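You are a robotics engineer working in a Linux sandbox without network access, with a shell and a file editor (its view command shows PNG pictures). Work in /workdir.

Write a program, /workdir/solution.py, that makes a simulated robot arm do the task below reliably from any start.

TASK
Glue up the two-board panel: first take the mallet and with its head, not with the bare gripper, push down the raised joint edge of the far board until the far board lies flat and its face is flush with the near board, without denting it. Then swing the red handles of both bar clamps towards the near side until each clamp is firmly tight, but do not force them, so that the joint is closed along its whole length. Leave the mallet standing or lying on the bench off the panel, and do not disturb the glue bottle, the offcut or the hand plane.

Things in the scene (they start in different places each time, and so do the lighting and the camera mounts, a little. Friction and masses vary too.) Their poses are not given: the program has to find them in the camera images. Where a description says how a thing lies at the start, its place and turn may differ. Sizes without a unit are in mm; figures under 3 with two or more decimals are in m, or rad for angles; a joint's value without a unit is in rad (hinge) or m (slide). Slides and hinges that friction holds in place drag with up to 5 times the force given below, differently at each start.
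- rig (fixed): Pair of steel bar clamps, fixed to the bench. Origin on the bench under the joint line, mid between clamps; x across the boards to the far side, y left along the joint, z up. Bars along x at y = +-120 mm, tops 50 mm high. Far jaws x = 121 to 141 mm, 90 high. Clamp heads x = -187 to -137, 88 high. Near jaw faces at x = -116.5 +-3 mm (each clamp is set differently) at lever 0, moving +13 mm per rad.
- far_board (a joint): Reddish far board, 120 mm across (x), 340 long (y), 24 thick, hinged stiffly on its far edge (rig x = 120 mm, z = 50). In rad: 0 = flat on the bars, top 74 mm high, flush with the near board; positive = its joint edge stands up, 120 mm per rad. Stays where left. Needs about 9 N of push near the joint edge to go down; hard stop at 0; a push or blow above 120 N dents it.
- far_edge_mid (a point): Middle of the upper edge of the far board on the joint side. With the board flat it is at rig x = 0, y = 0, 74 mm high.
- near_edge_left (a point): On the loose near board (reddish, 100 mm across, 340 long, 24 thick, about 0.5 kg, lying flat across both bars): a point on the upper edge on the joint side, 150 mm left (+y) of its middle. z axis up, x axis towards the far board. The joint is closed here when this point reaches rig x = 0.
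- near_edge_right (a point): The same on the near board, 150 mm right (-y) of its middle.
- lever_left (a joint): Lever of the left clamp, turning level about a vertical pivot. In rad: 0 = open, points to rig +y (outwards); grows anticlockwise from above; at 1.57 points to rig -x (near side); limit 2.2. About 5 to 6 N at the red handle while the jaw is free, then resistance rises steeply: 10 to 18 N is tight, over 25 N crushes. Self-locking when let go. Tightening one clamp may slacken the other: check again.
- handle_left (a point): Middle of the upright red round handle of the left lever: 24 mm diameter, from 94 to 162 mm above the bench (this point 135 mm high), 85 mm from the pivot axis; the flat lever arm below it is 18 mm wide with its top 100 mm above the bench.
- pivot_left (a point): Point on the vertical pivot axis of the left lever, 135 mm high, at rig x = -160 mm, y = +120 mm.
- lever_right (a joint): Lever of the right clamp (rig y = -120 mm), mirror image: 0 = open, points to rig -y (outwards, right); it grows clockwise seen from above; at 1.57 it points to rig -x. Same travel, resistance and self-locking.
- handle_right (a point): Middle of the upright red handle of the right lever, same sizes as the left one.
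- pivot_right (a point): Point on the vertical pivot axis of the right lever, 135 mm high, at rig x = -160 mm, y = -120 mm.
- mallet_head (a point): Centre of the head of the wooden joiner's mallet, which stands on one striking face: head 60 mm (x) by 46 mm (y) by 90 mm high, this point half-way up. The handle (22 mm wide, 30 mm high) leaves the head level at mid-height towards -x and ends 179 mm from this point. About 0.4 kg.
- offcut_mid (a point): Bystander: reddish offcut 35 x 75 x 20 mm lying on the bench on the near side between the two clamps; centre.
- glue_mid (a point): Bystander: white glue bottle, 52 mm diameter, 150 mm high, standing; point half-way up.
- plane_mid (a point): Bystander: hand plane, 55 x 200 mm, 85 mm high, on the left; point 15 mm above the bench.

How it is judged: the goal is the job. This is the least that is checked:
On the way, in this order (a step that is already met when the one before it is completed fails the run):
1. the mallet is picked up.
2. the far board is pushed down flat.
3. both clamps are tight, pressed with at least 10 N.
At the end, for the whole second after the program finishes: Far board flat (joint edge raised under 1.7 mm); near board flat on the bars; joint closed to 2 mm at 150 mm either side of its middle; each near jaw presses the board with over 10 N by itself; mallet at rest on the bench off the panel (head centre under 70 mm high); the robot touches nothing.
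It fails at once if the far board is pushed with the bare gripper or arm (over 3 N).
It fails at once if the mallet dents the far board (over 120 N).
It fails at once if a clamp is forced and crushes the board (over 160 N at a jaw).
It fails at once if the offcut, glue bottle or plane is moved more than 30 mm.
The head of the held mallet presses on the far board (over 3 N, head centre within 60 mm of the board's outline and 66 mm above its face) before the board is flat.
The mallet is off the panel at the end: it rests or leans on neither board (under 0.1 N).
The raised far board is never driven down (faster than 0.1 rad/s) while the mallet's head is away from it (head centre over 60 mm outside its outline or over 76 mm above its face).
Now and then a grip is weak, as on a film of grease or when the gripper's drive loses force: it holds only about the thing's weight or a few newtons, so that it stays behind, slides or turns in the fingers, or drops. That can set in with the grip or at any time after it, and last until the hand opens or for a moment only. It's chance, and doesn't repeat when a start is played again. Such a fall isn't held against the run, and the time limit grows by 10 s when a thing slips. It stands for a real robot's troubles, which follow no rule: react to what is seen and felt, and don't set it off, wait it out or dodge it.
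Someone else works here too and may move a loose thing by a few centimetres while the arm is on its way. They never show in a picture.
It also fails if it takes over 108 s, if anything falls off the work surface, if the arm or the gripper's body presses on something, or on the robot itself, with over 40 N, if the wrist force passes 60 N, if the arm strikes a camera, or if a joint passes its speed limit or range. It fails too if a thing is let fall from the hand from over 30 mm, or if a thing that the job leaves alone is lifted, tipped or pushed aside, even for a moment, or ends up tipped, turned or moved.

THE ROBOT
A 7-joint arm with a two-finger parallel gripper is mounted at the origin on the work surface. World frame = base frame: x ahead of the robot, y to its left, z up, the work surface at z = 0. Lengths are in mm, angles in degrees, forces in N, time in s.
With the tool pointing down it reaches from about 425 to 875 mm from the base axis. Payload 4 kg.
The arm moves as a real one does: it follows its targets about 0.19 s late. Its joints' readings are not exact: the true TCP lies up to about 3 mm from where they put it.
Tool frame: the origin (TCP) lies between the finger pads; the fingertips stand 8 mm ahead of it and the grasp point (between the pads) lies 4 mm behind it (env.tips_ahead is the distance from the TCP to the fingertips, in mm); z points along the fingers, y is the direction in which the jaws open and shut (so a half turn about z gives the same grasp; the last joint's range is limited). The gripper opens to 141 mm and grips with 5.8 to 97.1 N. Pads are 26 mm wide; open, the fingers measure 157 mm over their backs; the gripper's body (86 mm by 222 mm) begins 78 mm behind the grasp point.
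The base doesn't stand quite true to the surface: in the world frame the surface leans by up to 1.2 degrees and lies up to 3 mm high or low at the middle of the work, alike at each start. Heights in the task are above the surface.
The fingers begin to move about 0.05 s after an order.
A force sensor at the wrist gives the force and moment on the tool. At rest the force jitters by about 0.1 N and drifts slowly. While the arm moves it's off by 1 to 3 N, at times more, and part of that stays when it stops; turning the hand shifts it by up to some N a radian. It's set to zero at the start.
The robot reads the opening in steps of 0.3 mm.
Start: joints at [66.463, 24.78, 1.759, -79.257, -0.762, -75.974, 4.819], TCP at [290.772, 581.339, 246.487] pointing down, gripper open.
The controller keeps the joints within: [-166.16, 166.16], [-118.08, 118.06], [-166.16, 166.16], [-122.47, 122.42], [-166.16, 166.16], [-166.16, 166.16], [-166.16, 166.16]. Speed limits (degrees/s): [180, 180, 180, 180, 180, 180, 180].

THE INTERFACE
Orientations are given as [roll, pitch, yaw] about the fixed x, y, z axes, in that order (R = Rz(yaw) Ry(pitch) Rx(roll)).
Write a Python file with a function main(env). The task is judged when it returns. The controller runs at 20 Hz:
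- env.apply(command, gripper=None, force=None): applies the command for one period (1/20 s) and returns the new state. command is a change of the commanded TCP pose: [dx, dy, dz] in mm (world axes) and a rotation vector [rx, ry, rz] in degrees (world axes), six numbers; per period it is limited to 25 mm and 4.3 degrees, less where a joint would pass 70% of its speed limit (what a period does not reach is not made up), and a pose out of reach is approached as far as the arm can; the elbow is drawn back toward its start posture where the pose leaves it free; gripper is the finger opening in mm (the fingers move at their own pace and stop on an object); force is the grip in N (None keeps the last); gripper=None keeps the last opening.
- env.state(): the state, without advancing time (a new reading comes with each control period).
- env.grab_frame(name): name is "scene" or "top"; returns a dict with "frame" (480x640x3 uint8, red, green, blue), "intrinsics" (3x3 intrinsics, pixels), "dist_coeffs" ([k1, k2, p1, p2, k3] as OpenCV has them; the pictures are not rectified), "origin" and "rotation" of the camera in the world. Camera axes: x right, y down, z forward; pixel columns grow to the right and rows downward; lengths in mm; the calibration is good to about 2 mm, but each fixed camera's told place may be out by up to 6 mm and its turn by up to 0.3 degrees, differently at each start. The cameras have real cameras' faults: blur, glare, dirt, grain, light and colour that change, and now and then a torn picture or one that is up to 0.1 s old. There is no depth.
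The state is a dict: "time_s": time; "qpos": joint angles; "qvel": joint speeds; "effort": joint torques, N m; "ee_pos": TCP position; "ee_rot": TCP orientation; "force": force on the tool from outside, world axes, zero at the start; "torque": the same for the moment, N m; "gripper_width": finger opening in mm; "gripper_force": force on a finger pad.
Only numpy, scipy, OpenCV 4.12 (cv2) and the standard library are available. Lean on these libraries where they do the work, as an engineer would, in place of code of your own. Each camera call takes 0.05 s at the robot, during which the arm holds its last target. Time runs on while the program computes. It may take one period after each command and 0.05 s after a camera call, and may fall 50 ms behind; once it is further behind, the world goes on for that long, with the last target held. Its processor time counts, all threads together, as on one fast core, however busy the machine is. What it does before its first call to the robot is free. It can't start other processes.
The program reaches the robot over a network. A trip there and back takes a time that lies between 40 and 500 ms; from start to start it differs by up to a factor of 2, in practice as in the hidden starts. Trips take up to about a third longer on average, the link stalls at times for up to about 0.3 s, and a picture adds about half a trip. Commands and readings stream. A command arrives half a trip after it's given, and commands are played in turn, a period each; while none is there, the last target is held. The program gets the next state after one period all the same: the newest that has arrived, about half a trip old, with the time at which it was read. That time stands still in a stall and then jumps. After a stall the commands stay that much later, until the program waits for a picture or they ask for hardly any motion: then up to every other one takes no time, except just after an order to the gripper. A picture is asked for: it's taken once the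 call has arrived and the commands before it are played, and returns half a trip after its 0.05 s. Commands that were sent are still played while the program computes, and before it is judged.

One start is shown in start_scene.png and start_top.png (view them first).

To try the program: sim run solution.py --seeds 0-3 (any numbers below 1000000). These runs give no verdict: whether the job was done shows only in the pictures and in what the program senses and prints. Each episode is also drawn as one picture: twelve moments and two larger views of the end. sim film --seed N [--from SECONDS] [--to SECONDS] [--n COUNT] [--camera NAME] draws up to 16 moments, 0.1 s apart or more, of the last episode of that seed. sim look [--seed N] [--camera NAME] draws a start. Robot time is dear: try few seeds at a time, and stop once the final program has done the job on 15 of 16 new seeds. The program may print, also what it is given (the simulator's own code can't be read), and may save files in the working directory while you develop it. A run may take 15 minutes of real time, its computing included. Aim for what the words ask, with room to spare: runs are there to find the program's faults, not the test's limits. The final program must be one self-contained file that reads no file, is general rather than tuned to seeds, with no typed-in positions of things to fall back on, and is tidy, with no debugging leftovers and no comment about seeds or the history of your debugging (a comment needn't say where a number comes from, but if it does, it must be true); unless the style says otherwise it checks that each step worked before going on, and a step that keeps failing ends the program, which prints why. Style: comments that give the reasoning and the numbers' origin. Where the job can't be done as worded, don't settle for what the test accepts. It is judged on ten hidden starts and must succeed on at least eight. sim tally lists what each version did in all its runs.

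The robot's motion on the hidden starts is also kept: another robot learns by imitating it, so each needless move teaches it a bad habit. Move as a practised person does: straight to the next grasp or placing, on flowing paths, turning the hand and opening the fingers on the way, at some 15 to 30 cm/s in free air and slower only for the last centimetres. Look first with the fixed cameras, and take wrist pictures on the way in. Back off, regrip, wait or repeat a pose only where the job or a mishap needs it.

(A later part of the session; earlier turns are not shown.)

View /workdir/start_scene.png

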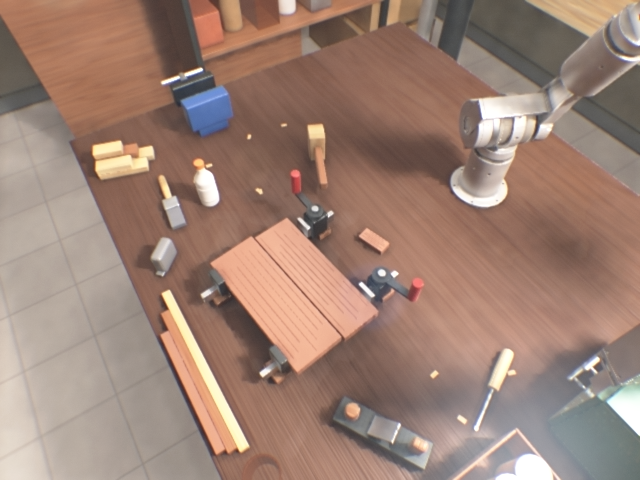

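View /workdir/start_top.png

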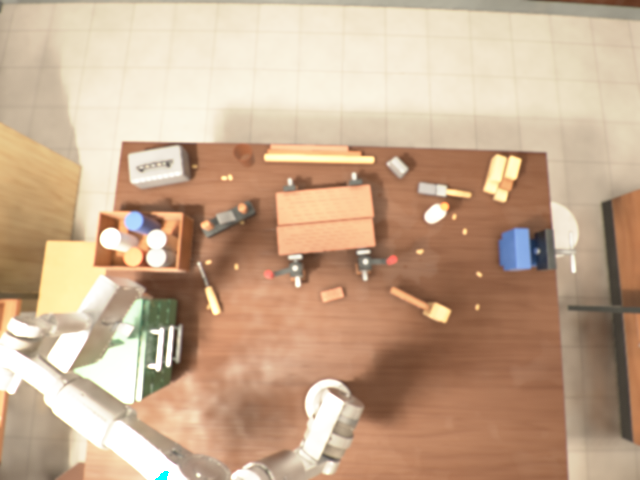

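View /workdir/pics/film_34_2.png

View /workdir/pics/film_34_3.png

```bash
cd /workdir; python3 -c "import matplotlib; print(matplotlib.__version__)"; cat > an.py <<'E'
import pickle,sys
from vis import *
np.set_printoptions(precision=1,suppress=True,linewidth=220)
q,m,log,pics=pickle.load(open(sys.argv[1],'rb'))
for i,l in enumerate(log):
    if i%(4 if l['ph'] in('push','lev1','lev-1','down','close') else 10)==0:
        print(i,l['ph'],'%.2f'%l['time_s'],l['cmd'],l['ee_pos']-l['cmd'],'F',l['force'],'T',l['torque']*10,'g %.1f %.0f'%(l['gripper_width'],l['gripper_force']),'q4 %.0f'%l['qpos'][3],'%.3f %.1f'%(l['a'],l['F']) if 'a' in l else '')
cv2.imwrite('pics/z.png',np.vstack([np.hstack([p['frame'] for p in pics[i:i+6:2]]) for i in (0,1,6,7)])[...,::-1])
E
python3 an.py data/exp_627.pkl
```

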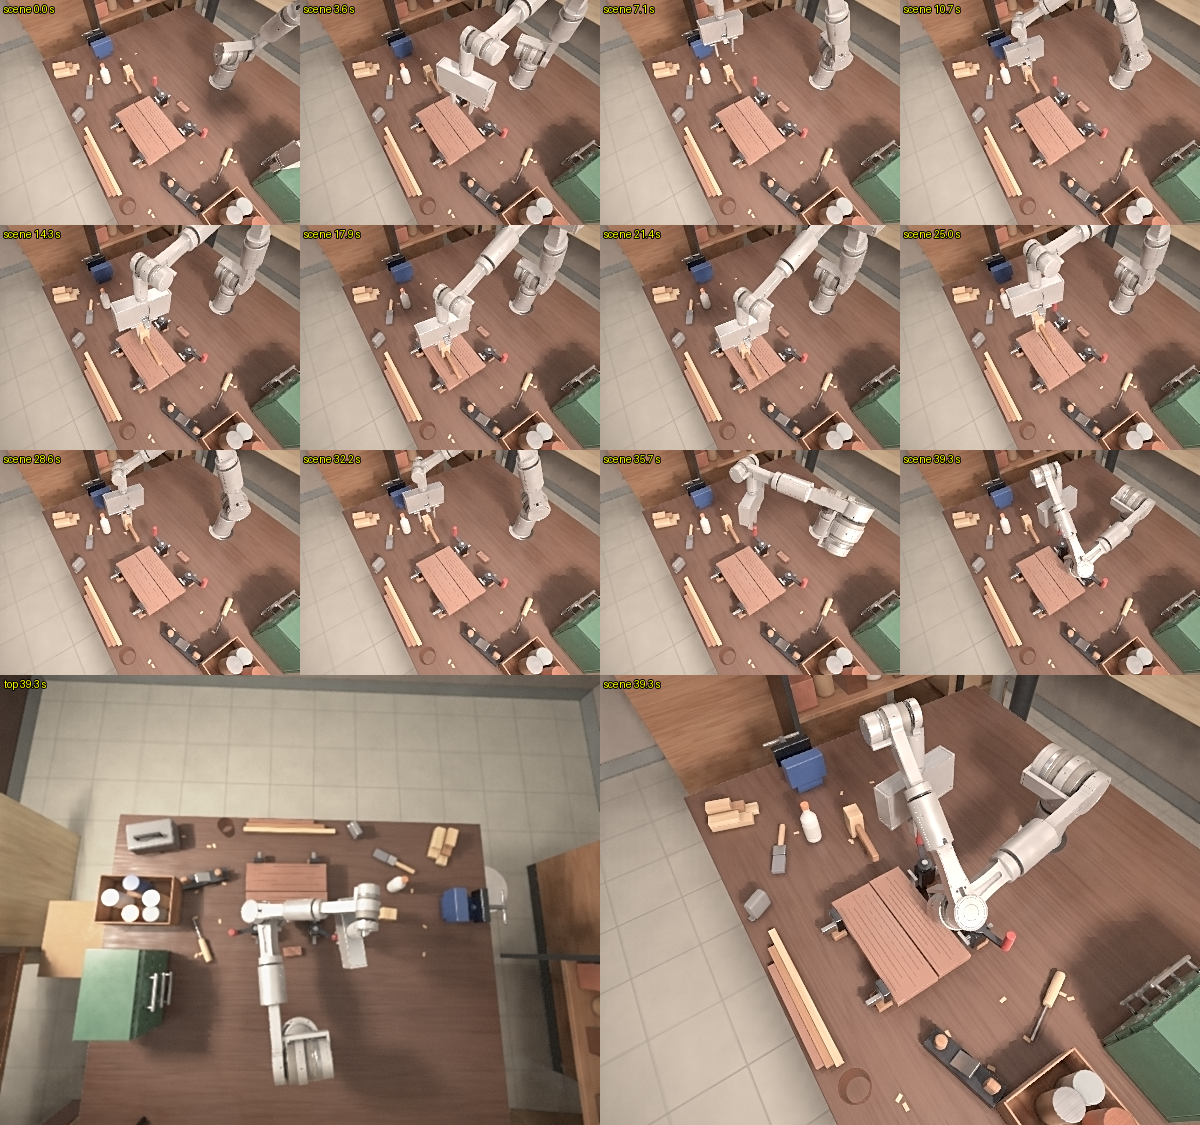

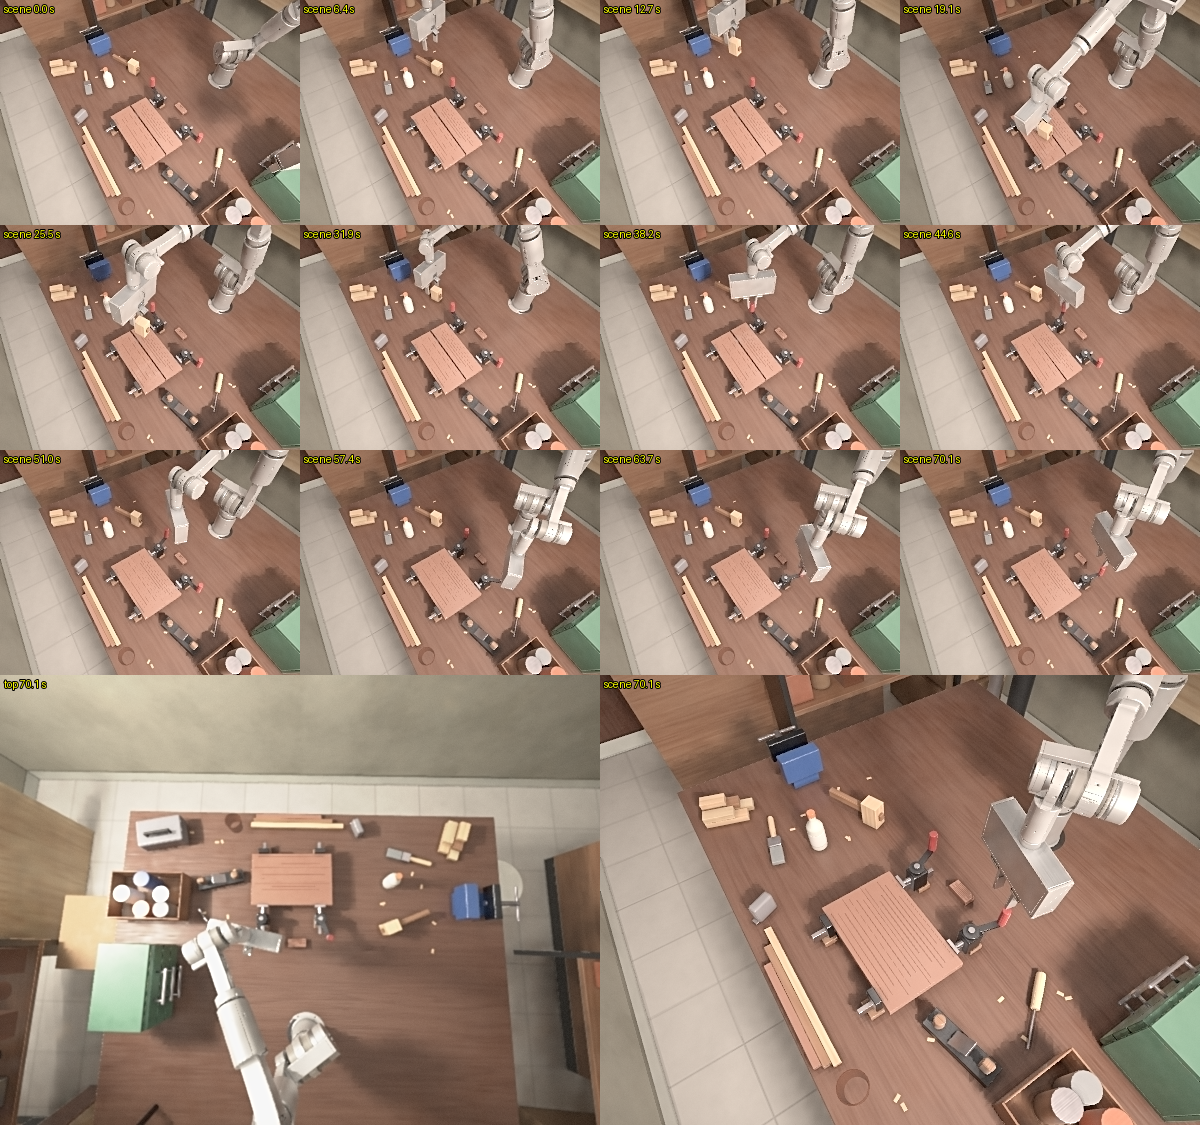

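```text
0 go 0.66 [286.5 582.2 241. ] [-0.2  0.1 -0. ] F [-0.6  0.2 -0.6] T [0.3 0.6 0.1] g 140.5 0 q4 -80 
10 go 1.17 [296.1 565.2 241.7] [-9.7 17.  -0.7] F [-0.4  0.4 -0.9] T [0.4 0.5 0. ] g 128.4 0 q4 -80 
20 go 1.67 [349.9 470.3 245.4] [-32.1  63.8   2.7] F [-1.3  0.7  0.1] T [0.3 0.5 0. ] g 84.9 0 q4 -83 
30 go 2.17 [431.8 325.9 251.1] [-45.3  88.6   2.3] F [-1.3  1.  -1. ] T [0.2 0.3 0.1] g 84.9 0 q4 -90 
40 go 2.66 [510.4 187.4 256.6] [-42.   81.2   2.3] F [ 2.3  0.5 -3.6] T [-0.2 -0.2  0.1] g 84.9 0 q4 -93 
50 go 3.16 [555.7 107.6 259.7] [-22.2  38.    4.8] F [-1.2  0.4 -1.4] T [-0.5 -0.1 -0.1] g 84.9 0 q4 -90 
60 go 3.65 [556.1  83.4 258.6] [ 6.4 15.9  6.9] F [ 0.2 -0.2 -0.6] T [ 0.1 -0.  -0.1] g 84.9 0 q4 -87 
70 go 4.17 [534.4  -9.4 250.7] [19.9 63.8 10.5] F [ 0.8  0.5 -1.4] T [0.3 0.1 0.1] g 84.9 0 q4 -90 
80 go 4.66 [ 501.5 -150.5  238.7] [24.7 88.1 13.4] F [0.9 0.3 0.2] T [ 0.   0.1 -0. ] g 84.9 0 q4 -93 
90 go 5.17 [ 469.9 -285.9  227.3] [19.  78.  12.8] F [ 0.5 -1.5 -0.5] T [-0.4  0.1 -0.1] g 84.9 0 q4 -93 
100 go 5.66 [ 451.6 -364.   220.6] [ 8.2 37.1  9.8] F [-0.3 -0.4  0.3] T [-0.2 -0.   0.1] g 84.9 0 q4 -89 
110 go 6.15 [ 449.9 -371.4  220. ] [3.4 0.5 5.6] F [-0.7 -0.7 -0.5] T [-0.5  0.3 -0. ] g 84.9 0 q4 -87 
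120 go 7.10 [ 449.9 -371.4  205.7] [ 4.4 -0.8 19.4] F [-0.1 -0.2 -0.4] T [-0.2  0.2 -0. ] g 84.9 0 q4 -87 
130 go 7.62 [ 449.9 -371.4  137.2] [ 4.5 -1.  53.2] F [-0.4 -0.4 -0.5] T [-0.3  0.2  0.1] g 84.9 0 q4 -91 
140 go 8.11 [ 449.9 -371.4   76.5] [ 4.  -1.3 42.1] F [ 0.1 -0.9  0.5] T [-0.4  0.2 -0. ] g 84.9 0 q4 -96 
150 go 8.61 [ 449.9 -371.4   70. ] [ 4.5 -0.5  7. ] F [-0.1 -0.4 -1. ] T [-0.2  0.2  0. ] g 84.9 0 q4 -98 
156 close 9.38 [ 449.9 -371.4   70. ] [ 4.2 -0.8  5. ] F [-0.7 -0.5 -0.8] T [-0.3  0.2 -0.1] g 84.9 0 q4 -99 
160 close 9.59 [ 449.9 -371.4   70. ] [ 4.3 -0.8  5.4] F [-0.6 -0.5 -0.5] T [-0.3  0.3  0. ] g 71.8 0 q4 -99 
164 close 9.79 [ 449.9 -371.4   70. ] [ 4.  -1.   5.4] F [-0.5 -0.2 -1.4] T [-0.9  0.7 -0. ] g 45.5 90 q4 -99 
168 close 10.00 [ 449.9 -371.4   70. ] [ 4.2 -0.9  5.4] F [-0.7 -0.9 -1.5] T [-1.5  1.6  0.2] g 45.5 90 q4 -99 
172 close 10.18 [ 449.9 -371.4   70. ] [ 4.2 -0.8  5.4] F [-0.7 -0.8 -1.5] T [-1.6  1.8  0.3] g 45.5 90 q4 -99 
176 close 10.39 [ 449.9 -371.4   70. ] [ 4.2 -0.8  5.4] F [-0.8 -0.7 -1.8] T [-1.5  1.6  0.3] g 45.5 90 q4 -99 
180 lift 10.59 [ 449.9 -371.4   70.8] [ 4.3 -0.7  4.6] F [-0.8 -0.7 -2.1] T [-1.3  1.7  0.1] g 45.5 90 q4 -99 
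190 lift 11.08 [ 449.9 -371.4  148.3] [  1.7   1.3 -55.1] F [-1.3  1.  -6.3] T [-0.1  0.9 -0. ] g 45.5 90 q4 -99 
200 lift 11.60 [ 449.9 -371.4  243.1] [  3.6  -0.2 -57.6] F [-0.  -0.4 -4. ] T [-0.9  0.   0. ] g 45.5 90 q4 -93 
210 lift 12.10 [ 449.9 -371.4  250. ] [ 4.  -0.6  2.9] F [-0.5 -0.6 -3.2] T [-0.7  0.2  0.1] g 45.5 90 q4 -88 
220 carry 12.60 [ 465.4 -338.5  250. ] [-10.8 -33.5   5.6] F [-0.7 -0.7 -4. ] T [-1.1  0.6  0.1] g 45.5 90 q4 -87 
230 carry 13.09 [ 530.3 -200.   250. ] [ -46.7 -109.7    6.4] F [-1.8 -0.6 -3.6] T [-1.4  0.9  0. ] g 45.5 90 q4 -90 
240 carry 13.60 [609.6 -31.1 250. ] [ -53.2 -121.2    7.1] F [-1.4 -1.8 -7.5] T [-0.7  0.8  0.1] g 45.5 90 q4 -90 
250 carry 14.10 [656.8  69.5 250. ] [-27.1 -60.2   7.6] F [-2.3  1.1 -4. ] T [ 0.2 -0.2 -0. ] g 45.5 90 q4 -83 
260 carry 14.59 [659.7  75.7 226.8] [ 2.9 -1.  28.7] F [-0.2 -0.5 -3.4] T [-0.3 -0.  -0. ] g 45.5 90 q4 -77 
270 carry 15.10 [659.7  75.7 169.6] [ 3.7 -1.4 44.6] F [-0.8 -0.4 -2.1] T [-0.8  0.8  0. ] g 45.5 90 q4 -80 
280 carry 15.59 [659.7  75.7 165. ] [ 4.2 -0.8  7.1] F [-0.5 -0.4 -4.5] T [-0.7  0.1 -0.1] g 45.5 90 q4 -83 
292 push 16.19 [659.7  75.7 164. ] [ 3.6 -0.9  5.9] F [-0.3 -0.6 -3.8] T [-0.7  0.1 -0. ] g 45.5 90 q4 -83 
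296 push 16.40 [659.7  75.7 163. ] [ 3.4 -1.   6.4] F [-0.6 -0.6 -3.7] T [-0.7 -0.1  0. ] g 45.5 90 q4 -83 
300 push 16.59 [659.7  75.7 162. ] [ 3.6 -0.9  6.6] F [-0.5 -0.2 -3.7] T [-0.8  0.1 -0. ] g 45.5 90 q4 -83 
304 push 16.79 [659.7  75.7 161. ] [ 3.8 -0.9  6.9] F [-0.5 -0.3 -3.9] T [-0.7  0.  -0. ] g 45.5 90 q4 -83 
308 push 17.00 [659.7  75.7 160. ] [ 4.1 -0.8  7.1] F [-0.5 -0.3 -3.8] T [-0.7  0.1 -0. ] g 45.5 90 q4 -83 
312 push 17.19 [659.7  75.7 159. ] [ 4.4 -0.8  7.4] F [-0.1 -0.1 -3.7] T [-0.6  0.1  0.1] g 45.5 90 q4 -83 
316 push 17.38 [659.7  75.7 158. ] [ 4.7 -0.7  7.7] F [-0.4 -0.4 -3.8] T [-0.6  0.1  0. ] g 45.5 90 q4 -83 
320 push 17.59 [659.7  75.7 157. ] [ 5.1 -0.7  7.9] F [-0.4 -0.1 -3.9] T [-0.6  0.1  0.1] g 45.5 90 q4 -83 
324 push 17.79 [659.7  75.7 156. ] [ 5.5 -0.6  8.2] F [-0.2 -0.1 -3.7] T [-0.6  0.2  0. ] g 45.5 90 q4 -83 
328 push 18.00 [659.7  75.7 155. ] [ 4.9 -0.7  7.7] F [-0.1 -0.4 -3.7] T [-0.7  0.1 -0.1] g 45.5 90 q4 -83 
332 push 18.18 [659.7  75.7 154. ] [ 4.5 -0.8  7.5] F [ 0.  -0.8 -3.8] T [-0.7  0.1 -0. ] g 45.5 90 q4 -83 
336 push 18.40 [659.7  75.7 153. ] [ 4.4 -0.8  7.3] F [-0.4 -0.5 -3.7] T [-0.7  0.1  0. ] g 45.5 90 q4 -83 
340 push 18.58 [659.7  75.7 152. ] [ 4.3 -0.8  7.3] F [-0.1 -0.5 -4. ] T [-0.7  0.1  0.1] g 45.5 90 q4 -83 
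344 push 18.80 [659.7  75.7 151. ] [ 4.3 -0.8  7.2] F [-0.4 -0.3 -3.8] T [-0.7  0.1  0. ] g 45.5 90 q4 -84 
348 push 18.99 [659.7  75.7 150. ] [ 4.3 -0.8  7.3] F [-0.3 -0.3 -3.8] T [-0.7  0.1 -0.1] g 45.5 90 q4 -84 
352 push 19.18 [659.7  75.7 149. ] [ 4.3 -0.8  7.3] F [-0.6 -0.7 -3.8] T [-0.7  0.   0.2] g 45.5 90 q4 -84 
356 push 19.40 [659.7  75.7 148. ] [ 4.3 -0.8  7.2] F [-0.3 -0.8 -3.8] T [-0.8  0.1 -0. ] g 45.5 90 q4 -84 
360 push 19.60 [659.7  75.7 147. ] [ 4.3 -0.8  7.2] F [-0.3 -0.5 -3.6] T [-0.7  0.1  0. ] g 45.5 90 q4 -84 
364 push 19.79 [659.7  75.7 146. ] [ 4.6 -0.9  7.9] F [-0.1 -1.   0. ] T [ 0.1  2.  -0.1] g 45.5 90 q4 -84 
368 push 19.98 [659.7  75.7 145. ] [ 4.7 -1.2  8.6] F [-1.4 -0.7  4.4] T [-0.1  5.5  0.4] g 45.5 90 q4 -84 
372 push 20.19 [659.7  75.7 144. ] [ 4.3 -1.2  7.8] F [-1.5 -1.4  3.7] T [-1.   6.4  0.6] g 45.5 90 q4 -84 
376 push 20.40 [659.7  75.7 143. ] [ 4.2 -1.   7.3] F [-1.9 -1.2  3.7] T [-1.3  6.5  0.7] g 45.5 90 q4 -84 
380 push 20.60 [659.7  75.7 142. ] [ 4.2 -0.8  7.3] F [-1.5 -1.1  4. ] T [-1.1  6.4  0.5] g 45.5 90 q4 -84 
384 push 20.79 [659.7  75.7 141. ] [ 4.2 -0.7  7.3] F [-1.8 -1.1  3.9] T [-0.9  7.1  0.4] g 45.5 90 q4 -84 
388 push 20.99 [659.7  75.7 140. ] [ 4.4 -0.4  7.4] F [-1.9 -0.2  4.9] T [-0.2  6.5  0.1] g 45.5 90 q4 -84 
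392 push 21.19 [659.7  75.7 139. ] [ 4.8 -0.4  8.2] F [-2.4 -0.   8. ] T [0.6 7.1 0.3] g 45.5 90 q4 -84 
396 push 21.40 [659.7  75.7 138. ] [ 5.  -0.4  9.1] F [-3.2 -0.1 12.2] T [ 0.7 10.   0.2] g 45.5 90 q4 -84 
400 push 21.59 [659.7  75.7 137. ] [ 5.2 -0.4 10.1] F [-3.8 -0.  15.4] T [ 1.  12.3  0.1] g 45.5 90 q4 -84 
404 push 21.79 [659.7  75.7 136. ] [ 5.4 -0.5 11. ] F [-4.3  0.2 19.1] T [ 1.3 15.2  0.2] g 45.5 90 q4 -84 
408 push 21.99 [659.7  75.7 135. ] [ 5.5 -0.5 12. ] F [-5.5  0.4 22.9] T [ 1.8 18.5  0.1] g 45.5 90 q4 -84 
412 push 22.19 [659.7  75.7 134. ] [ 5.5 -0.6 13. ] F [-6.6  0.4 26.8] T [ 2.  21.8  0. ] g 45.5 90 q4 -84 
416 push 22.39 [659.7  75.7 133. ] [ 5.5 -0.7 13.9] F [-7.7  0.5 30.7] T [ 2.3 24.9  0. ] g 45.5 90 q4 -84 
420 push 22.59 [659.7  75.7 132. ] [ 5.6 -0.8 14.9] F [-8.7  0.5 34.7] T [ 2.7 28.3 -0. ] g 45.5 90 q4 -84 
424 push 22.79 [659.7  75.7 131. ] [ 6.8 -0.7 15.8] F [-6.8  0.8 37.2] T [ 2.4 26.4  0.2] g 45.5 90 q4 -84 
428 push 23.00 [659.7  75.7 130.5] [ 6.8 -0.8 16.3] F [-8.2  0.8 40.5] T [ 2.6 30.5  0. ] g 45.5 90 q4 -84 
432 push 23.18 [659.7  75.7 130.5] [ 6.9 -0.9 16.3] F [-9.   1.  44.3] T [ 3.2 33.5  0. ] g 45.5 90 q4 -84 
436 push 23.39 [659.7  75.7 130.5] [ 6.9 -0.9 16.3] F [-9.3  1.1 44.9] T [ 3.4 34.2 -0. ] g 45.5 90 q4 -84 
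440 back 23.58 [659.7  75.7 138.5] [ 6.9 -0.9  8.3] F [-9.3  1.  44.9] T [ 3.2 34.2 -0. ] g 45.5 90 q4 -84 
450 back 24.10 [659.7  75.7 205.7] [  0.1  -1.4 -48.1] F [-1.5  0.4 -4.8] T [-1.3  1.9  0.1] g 45.5 90 q4 -83 
460 back 24.58 [659.7  75.7 250. ] [  4.2  -0.6 -16.9] F [-0.1 -0.3 -2.4] T [-0.8 -0.  -0. ] g 45.5 90 q4 -78 
470 back 25.09 [629.   10.2 250. ] [32.6 55.6  7.1] F [ 1.   1.5 -3.7] T [ 1.  -0.5 -0.1] g 45.5 90 q4 -76 
480 back 25.60 [ 554.8 -147.9  250. ] [ 54.3 101.8   6.6] F [-0.   0.6 -2.5] T [-0.1 -0.1  0.1] g 45.5 90 q4 -84 
490 back 26.09 [ 480.6 -305.9  250. ] [49.1 93.9  6.8] F [-1.5  2.4 -7.2] T [-0.8 -0.  -0. ] g 45.5 90 q4 -89 
500 back 26.59 [ 449.9 -371.4  250. ] [12.7 26.   7.5] F [-0.5 -2.4 -3.1] T [-1.7  0.6  0.1] g 45.5 90 q4 -88 
510 back 27.09 [ 449.9 -371.4  195.8] [ 7.3 -2.4 52.1] F [ 1.5 -1.9 -3.9] T [-2.6 -2.3 -0.1] g 45.5 90 q4 -88 
520 back 27.59 [ 449.9 -371.4  103.1] [ 4.4 -0.9 62.3] F [ 0.7 -0.6 -5.7] T [-0.7  0.2 -0. ] g 45.5 90 q4 -94 
530 back 28.09 [ 449.9 -371.4   82. ] [ 4.2 -0.6 11.1] F [ 0.  -0.7 -5.1] T [-0.9  0.3  0.1] g 45.5 90 q4 -99 
540 down 28.60 [ 449.9 -371.4   80.8] [ 4.4 -0.7  6.4] F [-0.2 -0.3 -3.9] T [-0.8  0.1  0.1] g 45.5 90 q4 -99 
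544 down 28.79 [ 449.9 -371.4   79.6] [ 4.3 -0.7  7. ] F [-0.2 -0.3 -3.5] T [-0.6  0.1 -0.1] g 45.5 90 q4 -99 
548 down 29.00 [ 449.9 -371.4   78.4] [ 4.3 -0.8  7.3] F [-0.1 -0.4 -3.8] T [-0.8  0.2  0. ] g 45.5 90 q4 -99 
552 down 29.19 [ 449.9 -371.4   77.2] [ 4.4 -0.9  7.8] F [-0.5 -0.1 -3.9] T [-0.7  0.1  0. ] g 45.5 90 q4 -99 
556 down 29.40 [ 449.9 -371.4   76. ] [ 4.3 -0.8  7.5] F [-0.4 -0.1 -3.3] T [-0.8  0.1  0. ] g 45.5 90 q4 -100 
560 down 29.59 [ 449.9 -371.4   74.8] [ 4.3 -0.8  7.4] F [-0.2 -0.3 -3.7] T [-0.8  0.3 -0. ] g 45.5 90 q4 -100 
564 down 29.79 [ 449.9 -371.4   73.6] [ 4.3 -0.8  7.4] F [-0.3 -0.1 -3.9] T [-0.8  0.2 -0. ] g 45.5 90 q4 -100 
568 down 29.98 [ 449.9 -371.4   72.4] [ 4.3 -0.8  7.4] F [-0.4 -0.5 -3.6] T [-0.8  0.1  0.1] g 45.5 90 q4 -100 
572 down 30.19 [ 449.9 -371.4   71.2] [ 4.3 -0.8  7.4] F [-0.3 -0.6 -3.5] T [-0.8  0.1 -0. ] g 45.5 90 q4 -100 
576 down 30.38 [ 449.9 -371.4   70. ] [ 4.3 -0.8  7.4] F [-0.4 -0.6 -3.8] T [-0.8  0.1  0. ] g 45.5 90 q4 -100 
580 down 30.59 [ 449.9 -371.4   68.8] [ 4.3 -0.8  7.4] F [-0.3 -0.8 -3.7] T [-0.8  0.1  0. ] g 45.5 90 q4 -100 
584 down 30.79 [ 449.9 -371.4   67.6] [ 4.4 -0.9  7.7] F [-0.5  0.3 -0.2] T [ 0.7  1.5 -0.2] g 45.5 90 q4 -100 
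588 down 30.99 [ 449.9 -371.4   66.4] [ 4.5 -1.2  8.8] F [-1.8  1.6  8.4] T [ 5.   5.4 -0.2] g 45.5 90 q4 -100 
592 down 31.19 [ 449.9 -371.4   66.4] [ 4.6 -1.3  8.8] F [-2.8  2.5 13.9] T [ 7.6  8.4 -0.1] g 45.5 90 q4 -100 
596 down 31.39 [ 449.9 -371.4   66.4] [ 4.6 -1.4  8.8] F [-3.4  2.9 17.3] T [ 9.3 10.2 -0.1] g 45.5 90 q4 -100 
600 down 31.59 [ 449.9 -371.4   66.4] [ 5.6 -2.2  6.2] F [-0.1 -0.8 -0.2] T [-0.7  0.2  0. ] g 57.3 0 q4 -100 
604 down 31.80 [ 449.9 -371.4   66.4] [ 4.5 -1.   5.4] F [-0.1 -0.5 -0.6] T [-0.4 -0.   0. ] g 82.9 0 q4 -100 
608 down 32.00 [ 449.9 -371.4   66.4] [ 4.4 -0.8  5.2] F [-0.2 -0.3 -0.6] T [-0.3  0.2 -0. ] g 84.9 0 q4 -100 
610 up 32.10 [ 449.9 -371.4   69. ] [ 4.3 -0.8  2.5] F [-0.3 -0.4 -0.6] T [-0.2  0.2  0.1] g 84.9 0 q4 -100 
620 up 32.59 [ 449.9 -371.4  143.2] [  2.7   0.2 -50.7] F [ 0.6 -1.8 -1.7] T [-0.3  0.2 -0.1] g 84.9 0 q4 -99 
630 up 33.09 [ 449.9 -371.4  217.4] [  4.1  -0.7 -33.9] F [-0.5 -0.8  0.4] T [-0.2  0.2 -0. ] g 84.9 0 q4 -94 
640 to-1 33.60 [ 450.5 -352.5  218.4] [  4.3 -18.1   6.6] F [ 0.1 -1.  -0.8] T [-0.6  0.3 -0.1] g 59.3 0 q4 -91 
650 to-1 34.09 [ 452.6 -285.8  212.8] [  3.4 -47.6  11.1] F [ 0.7 -1.8 -1.5] T [-0.5  0.3  0. ] g 49.9 0 q4 -95 
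660 to-1 34.60 [ 455.1 -202.7  205.8] [  3.8 -52.4  11.8] F [ 0.2  0.4 -0.1] T [-0.2  0.3  0.1] g 49.9 0 q4 -102 
670 to-1 35.09 [ 457.  -143.9  200.9] [  5.5 -32.7  10.6] F [-1.1  0.  -0.1] T [-0.1  0.2  0.1] g 49.9 0 q4 -107 
680 to-1 35.60 [ 457.3 -133.1  194.5] [ 6.9 -1.  13.6] F [-0.6  0.2 -0.2] T [ 0.3  0.1 -0. ] g 49.9 0 q4 -108 
690 to-1 36.09 [ 457.3 -133.1  154. ] [ 4.6 -0.9 32.5] F [0.4 2.4 0.9] T [-0.1  0.3  0. ] g 49.9 0 q4 -110 
700 to-1 36.59 [ 457.3 -133.1  142. ] [ 4.2 -1.   8.3] F [-0.8 -0.2 -0.8] T [-0.2  0.2  0. ] g 49.9 0 q4 -112 
708 lev-1 37.45 [ 457.3 -133.1  142. ] [ 3.9 -0.7  5.2] F [ 0.2 -0.1 -0.2] T [-0.2  0.2 -0.1] g 49.9 0 q4 -112 
712 lev-1 37.65 [ 457.3 -133.1  142. ] [ 4.2 -0.8  5.4] F [ 0.2  0.  -0.3] T [-0.1  0.3 -0. ] g 38.1 0 q4 -112 
716 lev-1 37.85 [ 457.3 -133.1  142. ] [ 2.7 -0.1  5.1] F [-5.1  2.2  4.2] T [ 5.7 12.1  0.1] g 30.3 3 q4 -112 
720 lev-1 38.05 [ 454.3 -132.6  142. ] [ 5.6 -0.6  5.1] F [-5.1  2.3  4.2] T [ 5.6 12.1  0.1] g 30.0 3 q4 -112 0.221 -5.4
724 lev-1 38.24 [ 448.5 -131.2  142. ] [11.3 -2.1  5.2] F [-2.1  1.2  1.2] T [2.5 4.4 0.2] g 30.0 1 q4 -112 0.291 -2.3
728 lev-1 38.45 [ 442.8 -129.4  142. ] [15.9 -4.2  5.2] F [-0.5  0.3 -0.4] T [-0.3 -0.2  0.1] g 30.0 0 q4 -112 0.362 -0.5
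732 lev-1 38.65 [ 437.2 -127.2  142. ] [16.8 -4.9  5.1] F [ 0.2 -0.8 -0.2] T [-0.6 -0.2 -0. ] g 30.0 0 q4 -113 0.433 0.5
736 lev-1 38.85 [ 431.8 -124.7  142. ] [19.5 -6.3  5.4] F [ 5.2 -2.3 -5. ] T [ -3.9 -10.6   0. ] g 30.0 3 q4 -113 0.503 5.7
740 lev-1 39.06 [ 426.5 -121.7  142. ] [18.8 -7.6  5.5] F [ 5.5 -1.5 -3.8] T [ -4.1 -10.5   0.1] g 30.0 3 q4 -114 0.574 5.5
744 lev-1 39.26 [ 421.5 -118.4  142. ] [18.2 -9.   5.6] F [ 6.2 -1.6 -4.3] T [ -4.  -10.4   0.1] g 30.0 3 q4 -114 0.644 6.0
748 lev-1 39.46 [ 416.8 -114.8  142. ] [ 18.1 -10.5   5.7] F [ 4.5 -1.7 -4.3] T [-4.3 -9.3  0.1] g 30.0 2 q4 -115 0.715 4.6
752 lev-1 39.66 [ 412.3 -110.8  142. ] [ 18.  -12.1   5.9] F [ 4.4 -3.3 -3.1] T [ -8.1 -10.    0. ] g 30.0 3 q4 -115 0.785 5.5
756 lev-1 39.86 [ 408.1 -106.5  142. ] [ 16.1 -13.1   6.2] F [ 3.6 -3.7 -3.9] T [ -8.5 -10.5   0.1] g 30.0 3 q4 -115 0.856 5.2
760 lev-1 40.05 [ 404.9 -102.9  142. ] [ 14.6 -13.6   6.5] F [ 4.  -4.1 -2.6] T [-9.6 -9.9  0.4] g 30.0 3 q4 -115 0.913 5.7
764 lev-1 40.26 [ 404.2 -101.9  142. ] [ 11.2 -11.2   6.7] F [ 3.6 -3.1 -1.2] T [-9.6 -9.8  0.5] g 30.0 3 q4 -115 0.927 4.6
768 lev-1 40.45 [ 403.4 -101.   142. ] [ 10.1 -10.5   6.8] F [ 3.9 -4.  -0.8] T [-9.3 -9.4  0.4] g 30.0 3 q4 -115 0.941 5.6
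772 lev-1 40.66 [ 402.7 -100.   142. ] [  9.8 -10.5   6.8] F [ 3.7 -4.  -0.4] T [-9.3 -9.4  0.5] g 30.0 3 q4 -115 0.955 5.5
776 lev-1 40.85 [402.  -99.1 142. ] [  9.8 -10.8   6.8] F [ 3.6 -3.3  0.1] T [-9.3 -9.5  0.6] g 30.0 3 q4 -114 0.969 4.8
780 lev-1 41.05 [401.3 -98.1 142. ] [  9.7 -11.    6.9] F [ 3.3 -4.  -0.3] T [-9.3 -9.4  0.6] g 30.0 2 q4 -114 0.983 5.2
784 lev-1 41.26 [400.6 -97.1 142. ] [  9.7 -11.2   6.9] F [ 3.8 -4.2  0.2] T [-9.4 -9.3  0.7] g 30.0 2 q4 -114 0.997 5.6
788 lev-1 41.45 [400.  -96.1 142. ] [  9.7 -11.6   6.9] F [ 3.4 -4.6 -0.1] T [-9.5 -9.3  0.8] g 30.0 2 q4 -114 1.011 5.7
792 lev-1 41.66 [399.3 -95.1 142. ] [  9.6 -11.8   6.9] F [ 3.4 -4.1  0.1] T [-9.6 -9.2  0.8] g 30.0 2 q4 -114 1.025 5.3
796 lev-1 41.85 [398.7 -94.1 142. ] [  9.5 -12.    7. ] F [ 3.2 -4.8  0.5] T [-10.2  -8.7   0.8] g 30.0 3 q4 -114 1.040 5.8
800 lev-1 42.05 [398.  -93.1 142. ] [  9.4 -12.2   7. ] F [ 2.9 -4.8  1. ] T [-10.8  -8.3   0.9] g 30.0 3 q4 -114 1.054 5.6
804 lev-1 42.24 [397.4 -92.  142. ] [  9.3 -12.4   7. ] F [ 2.9 -4.7  0.9] T [-11.4  -7.8   0.9] g 30.0 3 q4 -114 1.068 5.5
808 lev-1 42.45 [396.8 -91.  142. ] [  9.1 -12.5   7. ] F [ 3.  -5.1  0.9] T [-12.   -7.2   0.9] g 30.0 3 q4 -114 1.082 5.9
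812 lev-1 42.65 [396.2 -89.9 142. ] [  9.  -12.7   7. ] F [ 2.1 -5.   2. ] T [-12.6  -6.7   1. ] g 30.0 3 q4 -114 1.096 5.4
816 lev-1 42.85 [395.7 -88.9 142. ] [  8.8 -12.9   7. ] F [ 2.2 -5.6  1.5] T [-13.1  -6.1   1.1] g 30.0 3 q4 -114 1.110 6.0
820 lev-1 43.05 [395.1 -87.8 142. ] [  8.7 -13.1   7. ] F [ 1.5 -5.8  1.9] T [-13.7  -5.5   1.2] g 30.0 3 q4 -114 1.124 5.8
824 lev-1 43.25 [394.6 -86.8 142. ] [  8.5 -13.2   7. ] F [ 2.  -5.9  2.5] T [-14.1  -5.    1.2] g 30.0 3 q4 -114 1.138 6.2
828 lev-1 43.46 [394.1 -85.7 142. ] [  8.4 -13.3   7. ] F [ 1.3 -6.5  2.9] T [-14.4  -4.6   1.4] g 30.0 3 q4 -114 1.153 6.4
832 lev-1 43.65 [393.6 -84.6 142. ] [  8.2 -13.5   7. ] F [ 1.7 -6.7  3. ] T [-14.9  -3.9   1.3] g 30.0 3 q4 -114 1.167 6.8
836 lev-1 43.85 [393.1 -83.5 142. ] [  8.1 -13.6   7. ] F [ 1.1 -6.5  3.1] T [-15.2  -3.5   1.4] g 30.0 3 q4 -114 1.181 6.4
840 lev-1 44.04 [392.6 -82.4 142. ] [  7.9 -13.8   7. ] F [ 1.  -6.9  2.8] T [-15.7  -2.8   1.5] g 30.0 3 q4 -114 1.195 6.7
844 lev-1 44.24 [392.1 -81.3 142. ] [  7.7 -13.9   7. ] F [ 0.5 -6.8  3.4] T [-16.1  -2.3   1.6] g 30.0 3 q4 -114 1.209 6.5
848 lev-1 44.46 [391.7 -80.2 142. ] [  7.5 -14.    7. ] F [ 0.3 -7.   4. ] T [-16.5  -1.5   1.6] g 30.0 3 q4 -114 1.223 6.6
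852 lev-1 44.65 [391.3 -79.  142. ] [  7.3 -14.1   7. ] F [ 0.3 -7.4  4. ] T [-17.1  -0.7   1.7] g 30.0 3 q4 -114 1.237 7.0
856 lev-1 44.85 [390.8 -77.9 142. ] [  7.1 -14.3   7. ] F [-0.  -7.8  3.9] T [-17.9  -0.3   2. ] g 30.0 4 q4 -114 1.251 7.3
860 lev-1 45.05 [390.4 -76.8 142. ] [  7.  -14.5   7. ] F [-0.3 -7.5  3.9] T [-18.7   0.2   2. ] g 30.0 4 q4 -114 1.265 7.0
864 lev-1 45.25 [390.1 -75.7 142. ] [  6.8 -14.6   7. ] F [-0.1 -8.2  4.2] T [-19.    0.7   2. ] g 30.0 4 q4 -114 1.280 7.8
868 lev-1 45.46 [389.7 -74.5 142. ] [  6.5 -14.7   7. ] F [-0.7 -8.2  4.9] T [-19.3   1.5   2.1] g 30.0 4 q4 -114 1.294 7.6
872 lev-1 45.66 [389.3 -73.4 142. ] [  6.3 -14.8   6.9] F [-1.3 -8.4  5.4] T [-19.6   2.    2.2] g 30.0 4 q4 -114 1.308 7.7
876 lev-1 45.86 [389.  -72.2 142. ] [  6.1 -14.9   6.9] F [-1.4 -8.6  5. ] T [-19.9   2.7   2.3] g 30.0 4 q4 -114 1.322 7.9
880 lev-1 46.05 [388.7 -71.  142. ] [  5.9 -15.    6.9] F [-1.3 -8.4  5.2] T [-20.3   3.3   2.3] g 30.0 4 q4 -114 1.336 7.8
884 lev-1 46.25 [388.4 -69.9 142. ] [  5.6 -15.1   6.9] F [-2.  -8.5  4.8] T [-20.4   3.4   2.3] g 30.0 4 q4 -114 1.350 7.8
888 lev-1 46.45 [388.1 -68.7 142. ] [  5.5 -15.3   6.9] F [-2.  -9.5  4.2] T [-21.6   3.4   2.7] g 30.0 4 q4 -114 1.364 8.8
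892 lev-1 46.65 [387.8 -67.6 142. ] [  5.4 -15.6   6.8] F [ -2.1 -10.2   4.5] T [-23.3   3.5   3. ] g 30.0 5 q4 -114 1.378 9.5
896 lev-1 46.84 [387.6 -66.4 142. ] [  5.3 -16.    6.8] F [ -2.1 -10.9   4.2] T [-25.1   3.6   3.3] g 30.0 5 q4 -114 1.393 10.2
900 lev-1 47.06 [387.4 -65.2 142. ] [  5.2 -16.2   6.8] F [ -1.8 -11.8   3.9] T [-27.    3.5   3.7] g 30.0 6 q4 -114 1.407 11.2
904 lev-1 47.24 [387.1 -64.  142. ] [  5.1 -16.6   6.8] F [ -2.4 -12.5   4. ] T [-28.4   3.7   4. ] g 30.0 6 q4 -114 1.421 11.9
908 lev-1 47.46 [386.9 -62.8 142. ] [  4.9 -16.9   6.7] F [ -2.3 -13.1   3.7] T [-30.3   3.8   4.2] g 30.0 7 q4 -114 1.435 12.5
912 lev-1 47.65 [386.8 -61.7 142. ] [  4.8 -17.2   6.7] F [ -2.6 -14.6   3.3] T [-31.8   4.    4.7] g 30.0 7 q4 -114 1.449 14.0
916 lev-1 47.86 [386.7 -61.1 142. ] [  4.6 -16.9   6.7] F [ -2.5 -14.9   3.4] T [-33.6   4.1   5. ] g 30.3 7 q4 -114 
920 lev-1 48.05 [386.7 -61.1 142. ] [  4.3 -16.1   6.6] F [ -2.9 -15.7   2.8] T [-34.9   4.3   5.3] g 30.3 8 q4 -114 
924 lev-1 48.26 [386.7 -61.1 142. ] [  4.2 -15.9   6.6] F [ -2.7 -15.8   3. ] T [-35.2   4.1   5.3] g 30.3 8 q4 -114 
928 lev-1 48.92 [386.7 -61.1 142. ] [  4.3 -15.1   6.6] F [-2.  -9.2  3.7] T [-20.6   3.3   3.2] g 32.0 4 q4 -114 
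932 lev-1 49.11 [386.7 -61.1 142. ] [ 5.4 -7.5  6. ] F [-0.2 -2.6  0.9] T [-6.1 -1.7  0.9] g 49.2 1 q4 -114 
936 lev-1 49.31 [386.7 -61.1 144.2] [ 5.2 -6.8  3.8] F [ 0.2 -9.6  2. ] T [-21.8  -2.2   3.6] g 50.2 5 q4 -114 
940 lev-1 49.52 [386.7 -61.1 159.9] [  5.2  -6.8 -11.8] F [  1.1 -10.5  -3.9] T [-22.8  -6.5   4.1] g 50.2 5 q4 -114 
944 lev-1 49.71 [386.7 -61.1 182.1] [  3.5  -6.6 -28.4] F [  0.2 -11.3 -11.4] T [-23.2  -8.2   4.3] g 50.2 5 q4 -113 
948 lev-1 49.91 [386.7 -61.1 197.8] [  2.2  -5.9 -25.5] F [-1.3 -8.  -3.2] T [-8.8 -2.9  1.6] g 50.2 1 q4 -112 
960 to1 50.51 [395. -20. 200.] [ -2.9 -36.6   5.3] F [-0.1 -0.9 -0.7] T [-1.  -2.1  0.2] g 49.9 0 q4 -110 
970 to1 51.02 [415.9  83.1 200. ] [ -7.7 -70.3   6.9] F [-0.8 -0.1 -0.5] T [-1.  -1.6  0. ] g 49.9 0 q4 -110 
980 to1 51.51 [439.2 197.9 200. ] [-10.4 -71.8   7.6] F [ 1.3 -1.3 -2.7] T [-1.1 -0.9  0.1] g 49.9 0 q4 -108 
990 to1 52.02 [453.5 268.4 200. ] [ -4.2 -37.    7.8] F [-1.7  0.3  1. ] T [-0.2 -0.  -0. ] g 49.9 0 q4 -103 
1000 to1 52.51 [454.9 275.2 188. ] [ 2.8 -0.2 18.9] F [-0.5  0.5  0. ] T [0.1 0.1 0. ] g 49.9 0 q4 -100 
1010 to1 53.01 [454.9 275.2 147.5] [ 4.3 -1.6 30.1] F [ 1.1  0.2 -1.6] T [-0.5  0.1  0. ] g 49.9 0 q4 -102 
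1020 to1 53.51 [454.9 275.2 142. ] [ 4.2 -0.9  6.5] F [-0.4 -0.7 -0.7] T [-0.2  0.1  0.1] g 49.9 0 q4 -103 
1028 lev1 54.38 [454.9 275.2 142. ] [ 4.  -1.   5.2] F [-0.2 -0.4 -0.3] T [-0.2  0.1 -0. ] g 47.9 0 q4 -104 
1032 lev1 54.57 [454.9 275.2 142. ] [ 2.5 -0.3  5. ] F [-5.6 -0.3  2. ] T [-0.1 12.8 -0.1] g 31.0 3 q4 -104 
1036 lev1 54.77 [454.9 275.2 142. ] [ 2.3 -0.2  5. ] F [-5.   0.2  2.8] T [ 0.5 12.1 -0.1] g 30.0 2 q4 -104 
1040 lev1 54.97 [449.  274.3 142. ] [8.2 0.6 5. ] F [-4.8  1.   4.3] T [ 3.  11.7 -0.2] g 30.0 2 q4 -104 0.161 -4.0
1044 lev1 55.17 [443.1 273.  142. ] [13.9  1.3  4. ] F [-0.1  0.6 -0.5] T [ 1.7  1.6 -0.1] g 30.0 0 q4 -104 0.232 0.5
1048 lev1 55.38 [437.4 271.2 142. ] [13.8  1.3  4.3] F [-0.8  0.  -0.2] T [-0.5 -1.7 -0. ] g 30.0 1 q4 -105 0.302 -0.2
1052 lev1 55.56 [431.7 269.1 142. ] [18.5  3.   4.5] F [ 5.7  3.4 -6.5] T [  6.6 -11.4   0.4] g 30.0 3 q4 -105 0.373 7.1
1056 lev1 55.77 [426.3 266.6 142. ] [17.7  4.2  4.7] F [ 5.1  2.  -5.6] T [  5.2 -11.4   0.3] g 30.0 3 q4 -106 0.443 6.0
1060 lev1 55.97 [421.1 263.7 142. ] [17.   5.4  4.8] F [ 5.7  2.1 -5.3] T [  5.  -11.    0.1] g 30.0 3 q4 -107 0.514 6.6
1064 lev1 56.17 [416.  260.4 142. ] [16.5  6.5  4.8] F [ 5.2  3.  -5.2] T [  6.7 -10.4   0.1] g 30.0 3 q4 -108 0.584 6.6
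1068 lev1 56.37 [411.2 256.8 142. ] [15.9  7.6  4.9] F [ 3.9  3.4 -3.9] T [ 8.2 -9.7  0.2] g 30.0 3 q4 -109 0.655 5.8
1072 lev1 56.56 [406.7 252.9 142. ] [15.5  8.8  5. ] F [ 3.3  5.5 -4.6] T [ 9.7 -8.9  0.2] g 30.0 3 q4 -110 0.726 6.8
1076 lev1 56.77 [402.5 248.6 142. ] [14.6  9.7  5. ] F [ 4.5  4.8 -5.3] T [11.5 -7.6  0.5] g 30.0 3 q4 -110 0.796 7.2
1080 lev1 56.97 [398.5 244.1 142. ] [13.9 10.6  5.1] F [ 2.7  6.3 -4.7] T [13.3 -6.   0.6] g 30.0 3 q4 -111 0.867 7.2
1084 lev1 57.17 [396.3 241.2 142. ] [11.6  9.4  5.1] F [ 2.   5.9 -4.2] T [13.2 -5.4  0.5] g 30.0 3 q4 -112 0.909 6.6
1088 lev1 57.37 [395.6 240.3 142. ] [8.8 6.9 5.2] F [ 2.   5.3 -4. ] T [11.2 -5.4  0.3] g 30.0 3 q4 -113 0.923 6.1
1092 lev1 57.58 [394.9 239.3 142. ] [8.3 6.3 5.3] F [ 1.1  7.1 -3.3] T [14.8 -2.4  0.7] g 30.0 3 q4 -113 0.937 7.1
1096 lev1 57.77 [394.3 238.3 142. ] [8.1 6.3 5.3] F [ 1.1  7.  -2.7] T [15.2 -1.9  0.7] g 30.0 3 q4 -113 0.952 7.0
1100 lev1 57.98 [393.6 237.3 142. ] [8.  6.4 5.3] F [ 1.   7.3 -3.2] T [15.5 -1.4  0.7] g 30.0 3 q4 -113 0.966 7.3
1104 lev1 58.16 [392.9 236.3 142. ] [8.  6.6 5.3] F [ 0.3  7.5 -2.6] T [15.8 -1.   0.7] g 30.0 3 q4 -113 0.980 7.1
1108 lev1 58.38 [392.3 235.3 142. ] [7.8 6.6 5.3] F [ 0.2  7.1 -2.7] T [16.  -0.5  0.6] g 30.0 3 q4 -113 0.994 6.8
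1112 lev1 58.55 [391.7 234.2 142. ] [7.8 6.8 5.3] F [ 0.3  7.4 -2.2] T [16.3 -0.2  0.7] g 30.0 3 q4 -113 1.008 7.1
1116 lev1 58.77 [391.1 233.2 142. ] [7.8 6.7 5.3] F [ 0.3  7.5 -2.3] T [15.6 -0.6  0.8] g 30.0 3 q4 -113 1.022 7.3
1120 lev1 58.96 [390.5 232.2 142. ] [8.1 6.9 5.4] F [ 0.1  7.2 -1.8] T [15.6 -0.5  0.7] g 30.0 3 q4 -114 1.036 7.0
1124 lev1 59.17 [389.9 231.1 142. ] [8.  6.9 5.4] F [-0.1  7.3 -1.9] T [16.  -0.1  0.6] g 30.0 3 q4 -114 1.050 7.0
1128 lev1 59.37 [389.3 230.1 142. ] [7.9 7.1 5.4] F [ 0.1  7.  -1.7] T [16.1  0.5  0.7] g 30.0 3 q4 -114 1.064 6.8
1132 lev1 59.57 [388.8 229.  142. ] [7.8 7.2 5.4] F [-0.5  7.6 -1.6] T [16.4  0.9  0.6] g 30.0 3 q4 -114 1.079 7.2
1136 lev1 59.77 [388.3 227.9 142. ] [7.7 7.2 5.4] F [-0.8  7.5 -1.6] T [16.7  1.3  0.8] g 30.0 3 q4 -114 1.093 7.0
1140 lev1 59.97 [387.7 226.8 142. ] [7.5 7.3 5.4] F [-0.8  8.1 -1.3] T [16.9  1.8  0.7] g 30.0 3 q4 -114 1.107 7.6
1144 lev1 60.17 [387.2 225.7 142. ] [7.6 7.1 5.5] F [-0.2  7.5 -0.8] T [16.   1.   0.7] g 30.0 3 q4 -114 1.121 7.4
1148 lev1 60.38 [386.8 224.6 142. ] [7.7 7.  5.5] F [-0.2  7.3 -1.4] T [16.   1.3  0.6] g 30.0 3 q4 -114 1.135 7.2
1152 lev1 60.57 [386.3 223.5 142. ] [7.6 7.1 5.5] F [-1.1  7.5 -0.5] T [16.3  1.8  0.6] g 30.0 3 q4 -114 1.149 7.1
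1156 lev1 60.77 [385.8 222.4 142. ] [7.4 7.2 5.5] F [-0.4  7.4 -0.4] T [16.5  2.2  0.7] g 30.0 3 q4 -114 1.163 7.3
1160 lev1 60.98 [385.4 221.3 142. ] [7.3 7.2 5.5] F [-1.1  7.8 -0.5] T [16.7  2.7  0.7] g 30.0 3 q4 -115 1.177 7.5
1164 lev1 61.17 [385.  220.2 142. ] [7.2 7.3 5.5] F [-1.8  7.6 -0. ] T [16.8  3.3  0.8] g 30.0 3 q4 -115 1.192 7.1
1168 lev1 61.37 [384.6 219.1 142. ] [7.3 7.2 5.5] F [-1.1  7.  -0.1] T [15.9  2.4  0.7] g 30.0 3 q4 -115 1.206 6.8
1172 lev1 61.56 [384.2 217.9 142. ] [7.3 7.1 5.5] F [-1.3  6.7  0.2] T [15.9  2.5  0.6] g 30.0 3 q4 -115 1.220 6.5
1176 lev1 61.77 [383.8 216.8 142. ] [7.2 7.  5.5] F [-1.3  7.2 -0.3] T [16.   2.8  0.5] g 30.0 3 q4 -115 1.234 7.0
1180 lev1 61.98 [383.4 215.6 142. ] [7.1 7.1 5.5] F [-1.4  7.2 -0.3] T [16.1  3.4  0.6] g 30.0 3 q4 -115 1.248 7.1
1184 lev1 62.16 [383.1 214.5 142. ] [7.  7.2 5.5] F [-1.7  7.4  0.2] T [16.3  3.9  0.6] g 30.0 3 q4 -115 1.262 7.2
1188 lev1 62.38 [382.8 213.3 142. ] [7.1 7.3 5.5] F [-1.4  7.1 -0.6] T [15.7  3.2  0.5] g 30.0 3 q4 -115 1.276 7.1
1192 lev1 62.56 [382.5 212.2 142. ] [7.6 7.9 5.5] F [-1.9  6.9 -0.5] T [15.6  3.7  0.4] g 30.0 3 q4 -115 1.290 6.8
1196 lev1 62.77 [382.2 211.  142. ] [7.5 8.  5.6] F [-0.9  7.1 -0.6] T [14.9  2.3  0.4] g 30.0 3 q4 -115 1.304 7.3
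1200 lev1 62.97 [381.9 209.8 142. ] [7.2 7.9 5.6] F [-0.8  6.8  0.5] T [14.6  1.7  0.3] g 30.0 3 q4 -115 1.319 7.0
1204 lev1 63.17 [381.6 208.7 142. ] [6.9 7.7 5.6] F [-1.4  6.6  0.9] T [14.7  1.7  0.2] g 30.0 3 q4 -115 1.333 6.7
1208 lev1 63.37 [381.4 207.5 142. ] [6.7 7.6 5.6] F [-1.   6.7  1.2] T [14.9  1.8  0.2] g 30.0 3 q4 -115 1.347 7.0
1212 lev1 63.58 [381.1 206.3 142. ] [6.5 7.4 5.6] F [-1.1  6.7  1.5] T [15.1  2.   0.2] g 30.0 3 q4 -115 1.361 6.9
1216 lev1 63.76 [380.9 205.1 142. ] [6.3 7.4 5.7] F [-0.5  6.7  1.8] T [15.7  1.7  0.1] g 30.0 3 q4 -115 1.375 7.0
1220 lev1 63.96 [380.7 204.  142. ] [6.3 7.6 5.7] F [-0.5  7.5  1.5] T [17.1  0.6  0. ] g 30.0 3 q4 -115 1.389 7.9
1224 lev1 64.17 [380.6 202.8 142. ] [6.3 7.9 5.7] F [ 1.1  7.6 -0.5] T [18.2 -0.6 -0.1] g 30.0 4 q4 -115 1.403 8.2
1228 lev1 64.37 [380.4 201.6 142. ] [6.3 8.3 5.7] F [ 0.9  8.2 -2.1] T [19.5 -1.5 -0.3] g 30.0 4 q4 -115 1.417 8.8
1232 lev1 64.58 [380.3 200.4 142. ] [6.2 8.6 5.8] F [ 0.9  9.3 -3.6] T [20.9 -2.2 -0.4] g 30.0 5 q4 -115 1.432 9.9
1236 lev1 64.78 [380.1 199.2 142. ] [6.2 9.  5.8] F [ 0.7  9.6 -5.1] T [22.1 -3.2 -0.6] g 30.0 5 q4 -115 1.446 10.2
1240 lev1 64.97 [380. 198. 142.] [6.2 9.5 5.8] F [ 0.9 11.1 -4.7] T [23.8 -2.9 -0.6] g 30.0 5 q4 -115 1.460 11.7
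1244 lev1 65.17 [379.9 196.8 142. ] [ 6.3 10.   5.8] F [ 0.8 11.1 -4.5] T [25.2 -3.  -0.7] g 30.0 6 q4 -115 1.474 11.7
1248 lev1 65.38 [379.8 195.6 142. ] [ 6.3 10.4  5.8] F [ 0.8 11.5 -5. ] T [26.8 -3.1 -0.7] g 30.0 6 q4 -115 1.488 12.0
1252 lev1 65.57 [379.8 194.4 142. ] [ 6.3 10.9  5.8] F [ 1.2 12.5 -5.4] T [28.3 -3.3 -0.9] g 30.0 6 q4 -115 1.502 13.0
1256 lev1 65.76 [379.7 193.2 142. ] [ 6.3 11.4  5.8] F [ 1.3 13.2 -5.5] T [29.7 -3.3 -1. ] g 30.0 7 q4 -115 1.516 13.7
1260 lev1 65.96 [379.7 192.  142. ] [ 6.3 11.9  5.8] F [ 1.  13.9 -5.7] T [31.2 -3.3 -1.2] g 30.0 7 q4 -115 1.530 14.4
1264 lev1 66.17 [379.7 190.8 142. ] [ 6.3 12.3  5.8] F [ 0.8 15.2 -5.8] T [32.9 -3.3 -1.3] g 30.3 7 q4 -115 1.544 15.7
1268 lev1 66.37 [379.7 189.6 142. ] [ 6.2 12.8  5.8] F [ 0.9 15.9 -6. ] T [34.5 -3.1 -1.4] g 30.3 8 q4 -115 1.559 16.4
1272 lev1 66.57 [379.7 189.6 142. ] [ 6.2 12.1  5.8] F [ 0.9 16.  -5.8] T [35.7 -3.  -1.6] g 30.3 8 q4 -115 
1276 lev1 66.78 [379.7 189.6 142. ] [ 6.2 11.5  5.8] F [ 0.2 16.3 -5.9] T [36.9 -3.1 -1.7] g 30.3 8 q4 -115 
1280 lev1 67.43 [379.7 189.6 142. ] [ 6.1 11.2  5.8] F [-0.  16.9 -5.6] T [38.2 -1.3 -1.7] g 30.3 8 q4 -115 
1284 lev1 67.63 [379.7 189.6 142. ] [5.2 5.9 6. ] F [-1.3  3.9 -1.7] T [10.2  2.1 -0.4] g 43.5 2 q4 -115 
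1288 lev1 67.83 [379.7 189.6 142. ] [5.  3.9 6. ] F [-1.   6.2  0.8] T [14.6  1.8 -0.4] g 49.9 3 q4 -115 
1292 lev1 68.04 [379.7 189.6 150.5] [ 5.   3.8 -2.5] F [-1.5  7.   1.5] T [16.9  2.9 -0.5] g 50.2 3 q4 -115 
1296 lev1 68.24 [379.7 189.6 171. ] [  4.7   3.7 -22. ] F [  1.8  10.1 -11.1] T [20.3 -7.3 -1.5] g 50.2 5 q4 -115 
1300 lev1 68.44 [379.7 189.6 191.5] [  4.3   3.8 -28.4] F [ 2.1  9.2 -9.9] T [19.8 -5.9 -1.4] g 50.2 5 q4 -114 
1304 lev1 68.62 [379.7 189.6 200. ] [  4.3  -2.7 -17. ] F [-0.6 -0.7 -1.5] T [-0.5 -0.2  0.1] g 49.9 0 q4 -112 
Traceback (most recent call last):
  File "<string>", line 1, in <module>
    import matplotlib; print(matplotlib.__version__)
    ^^^^^^^^^^^^^^^^^
ModuleNotFoundError: No module named 'matplotlib'
```

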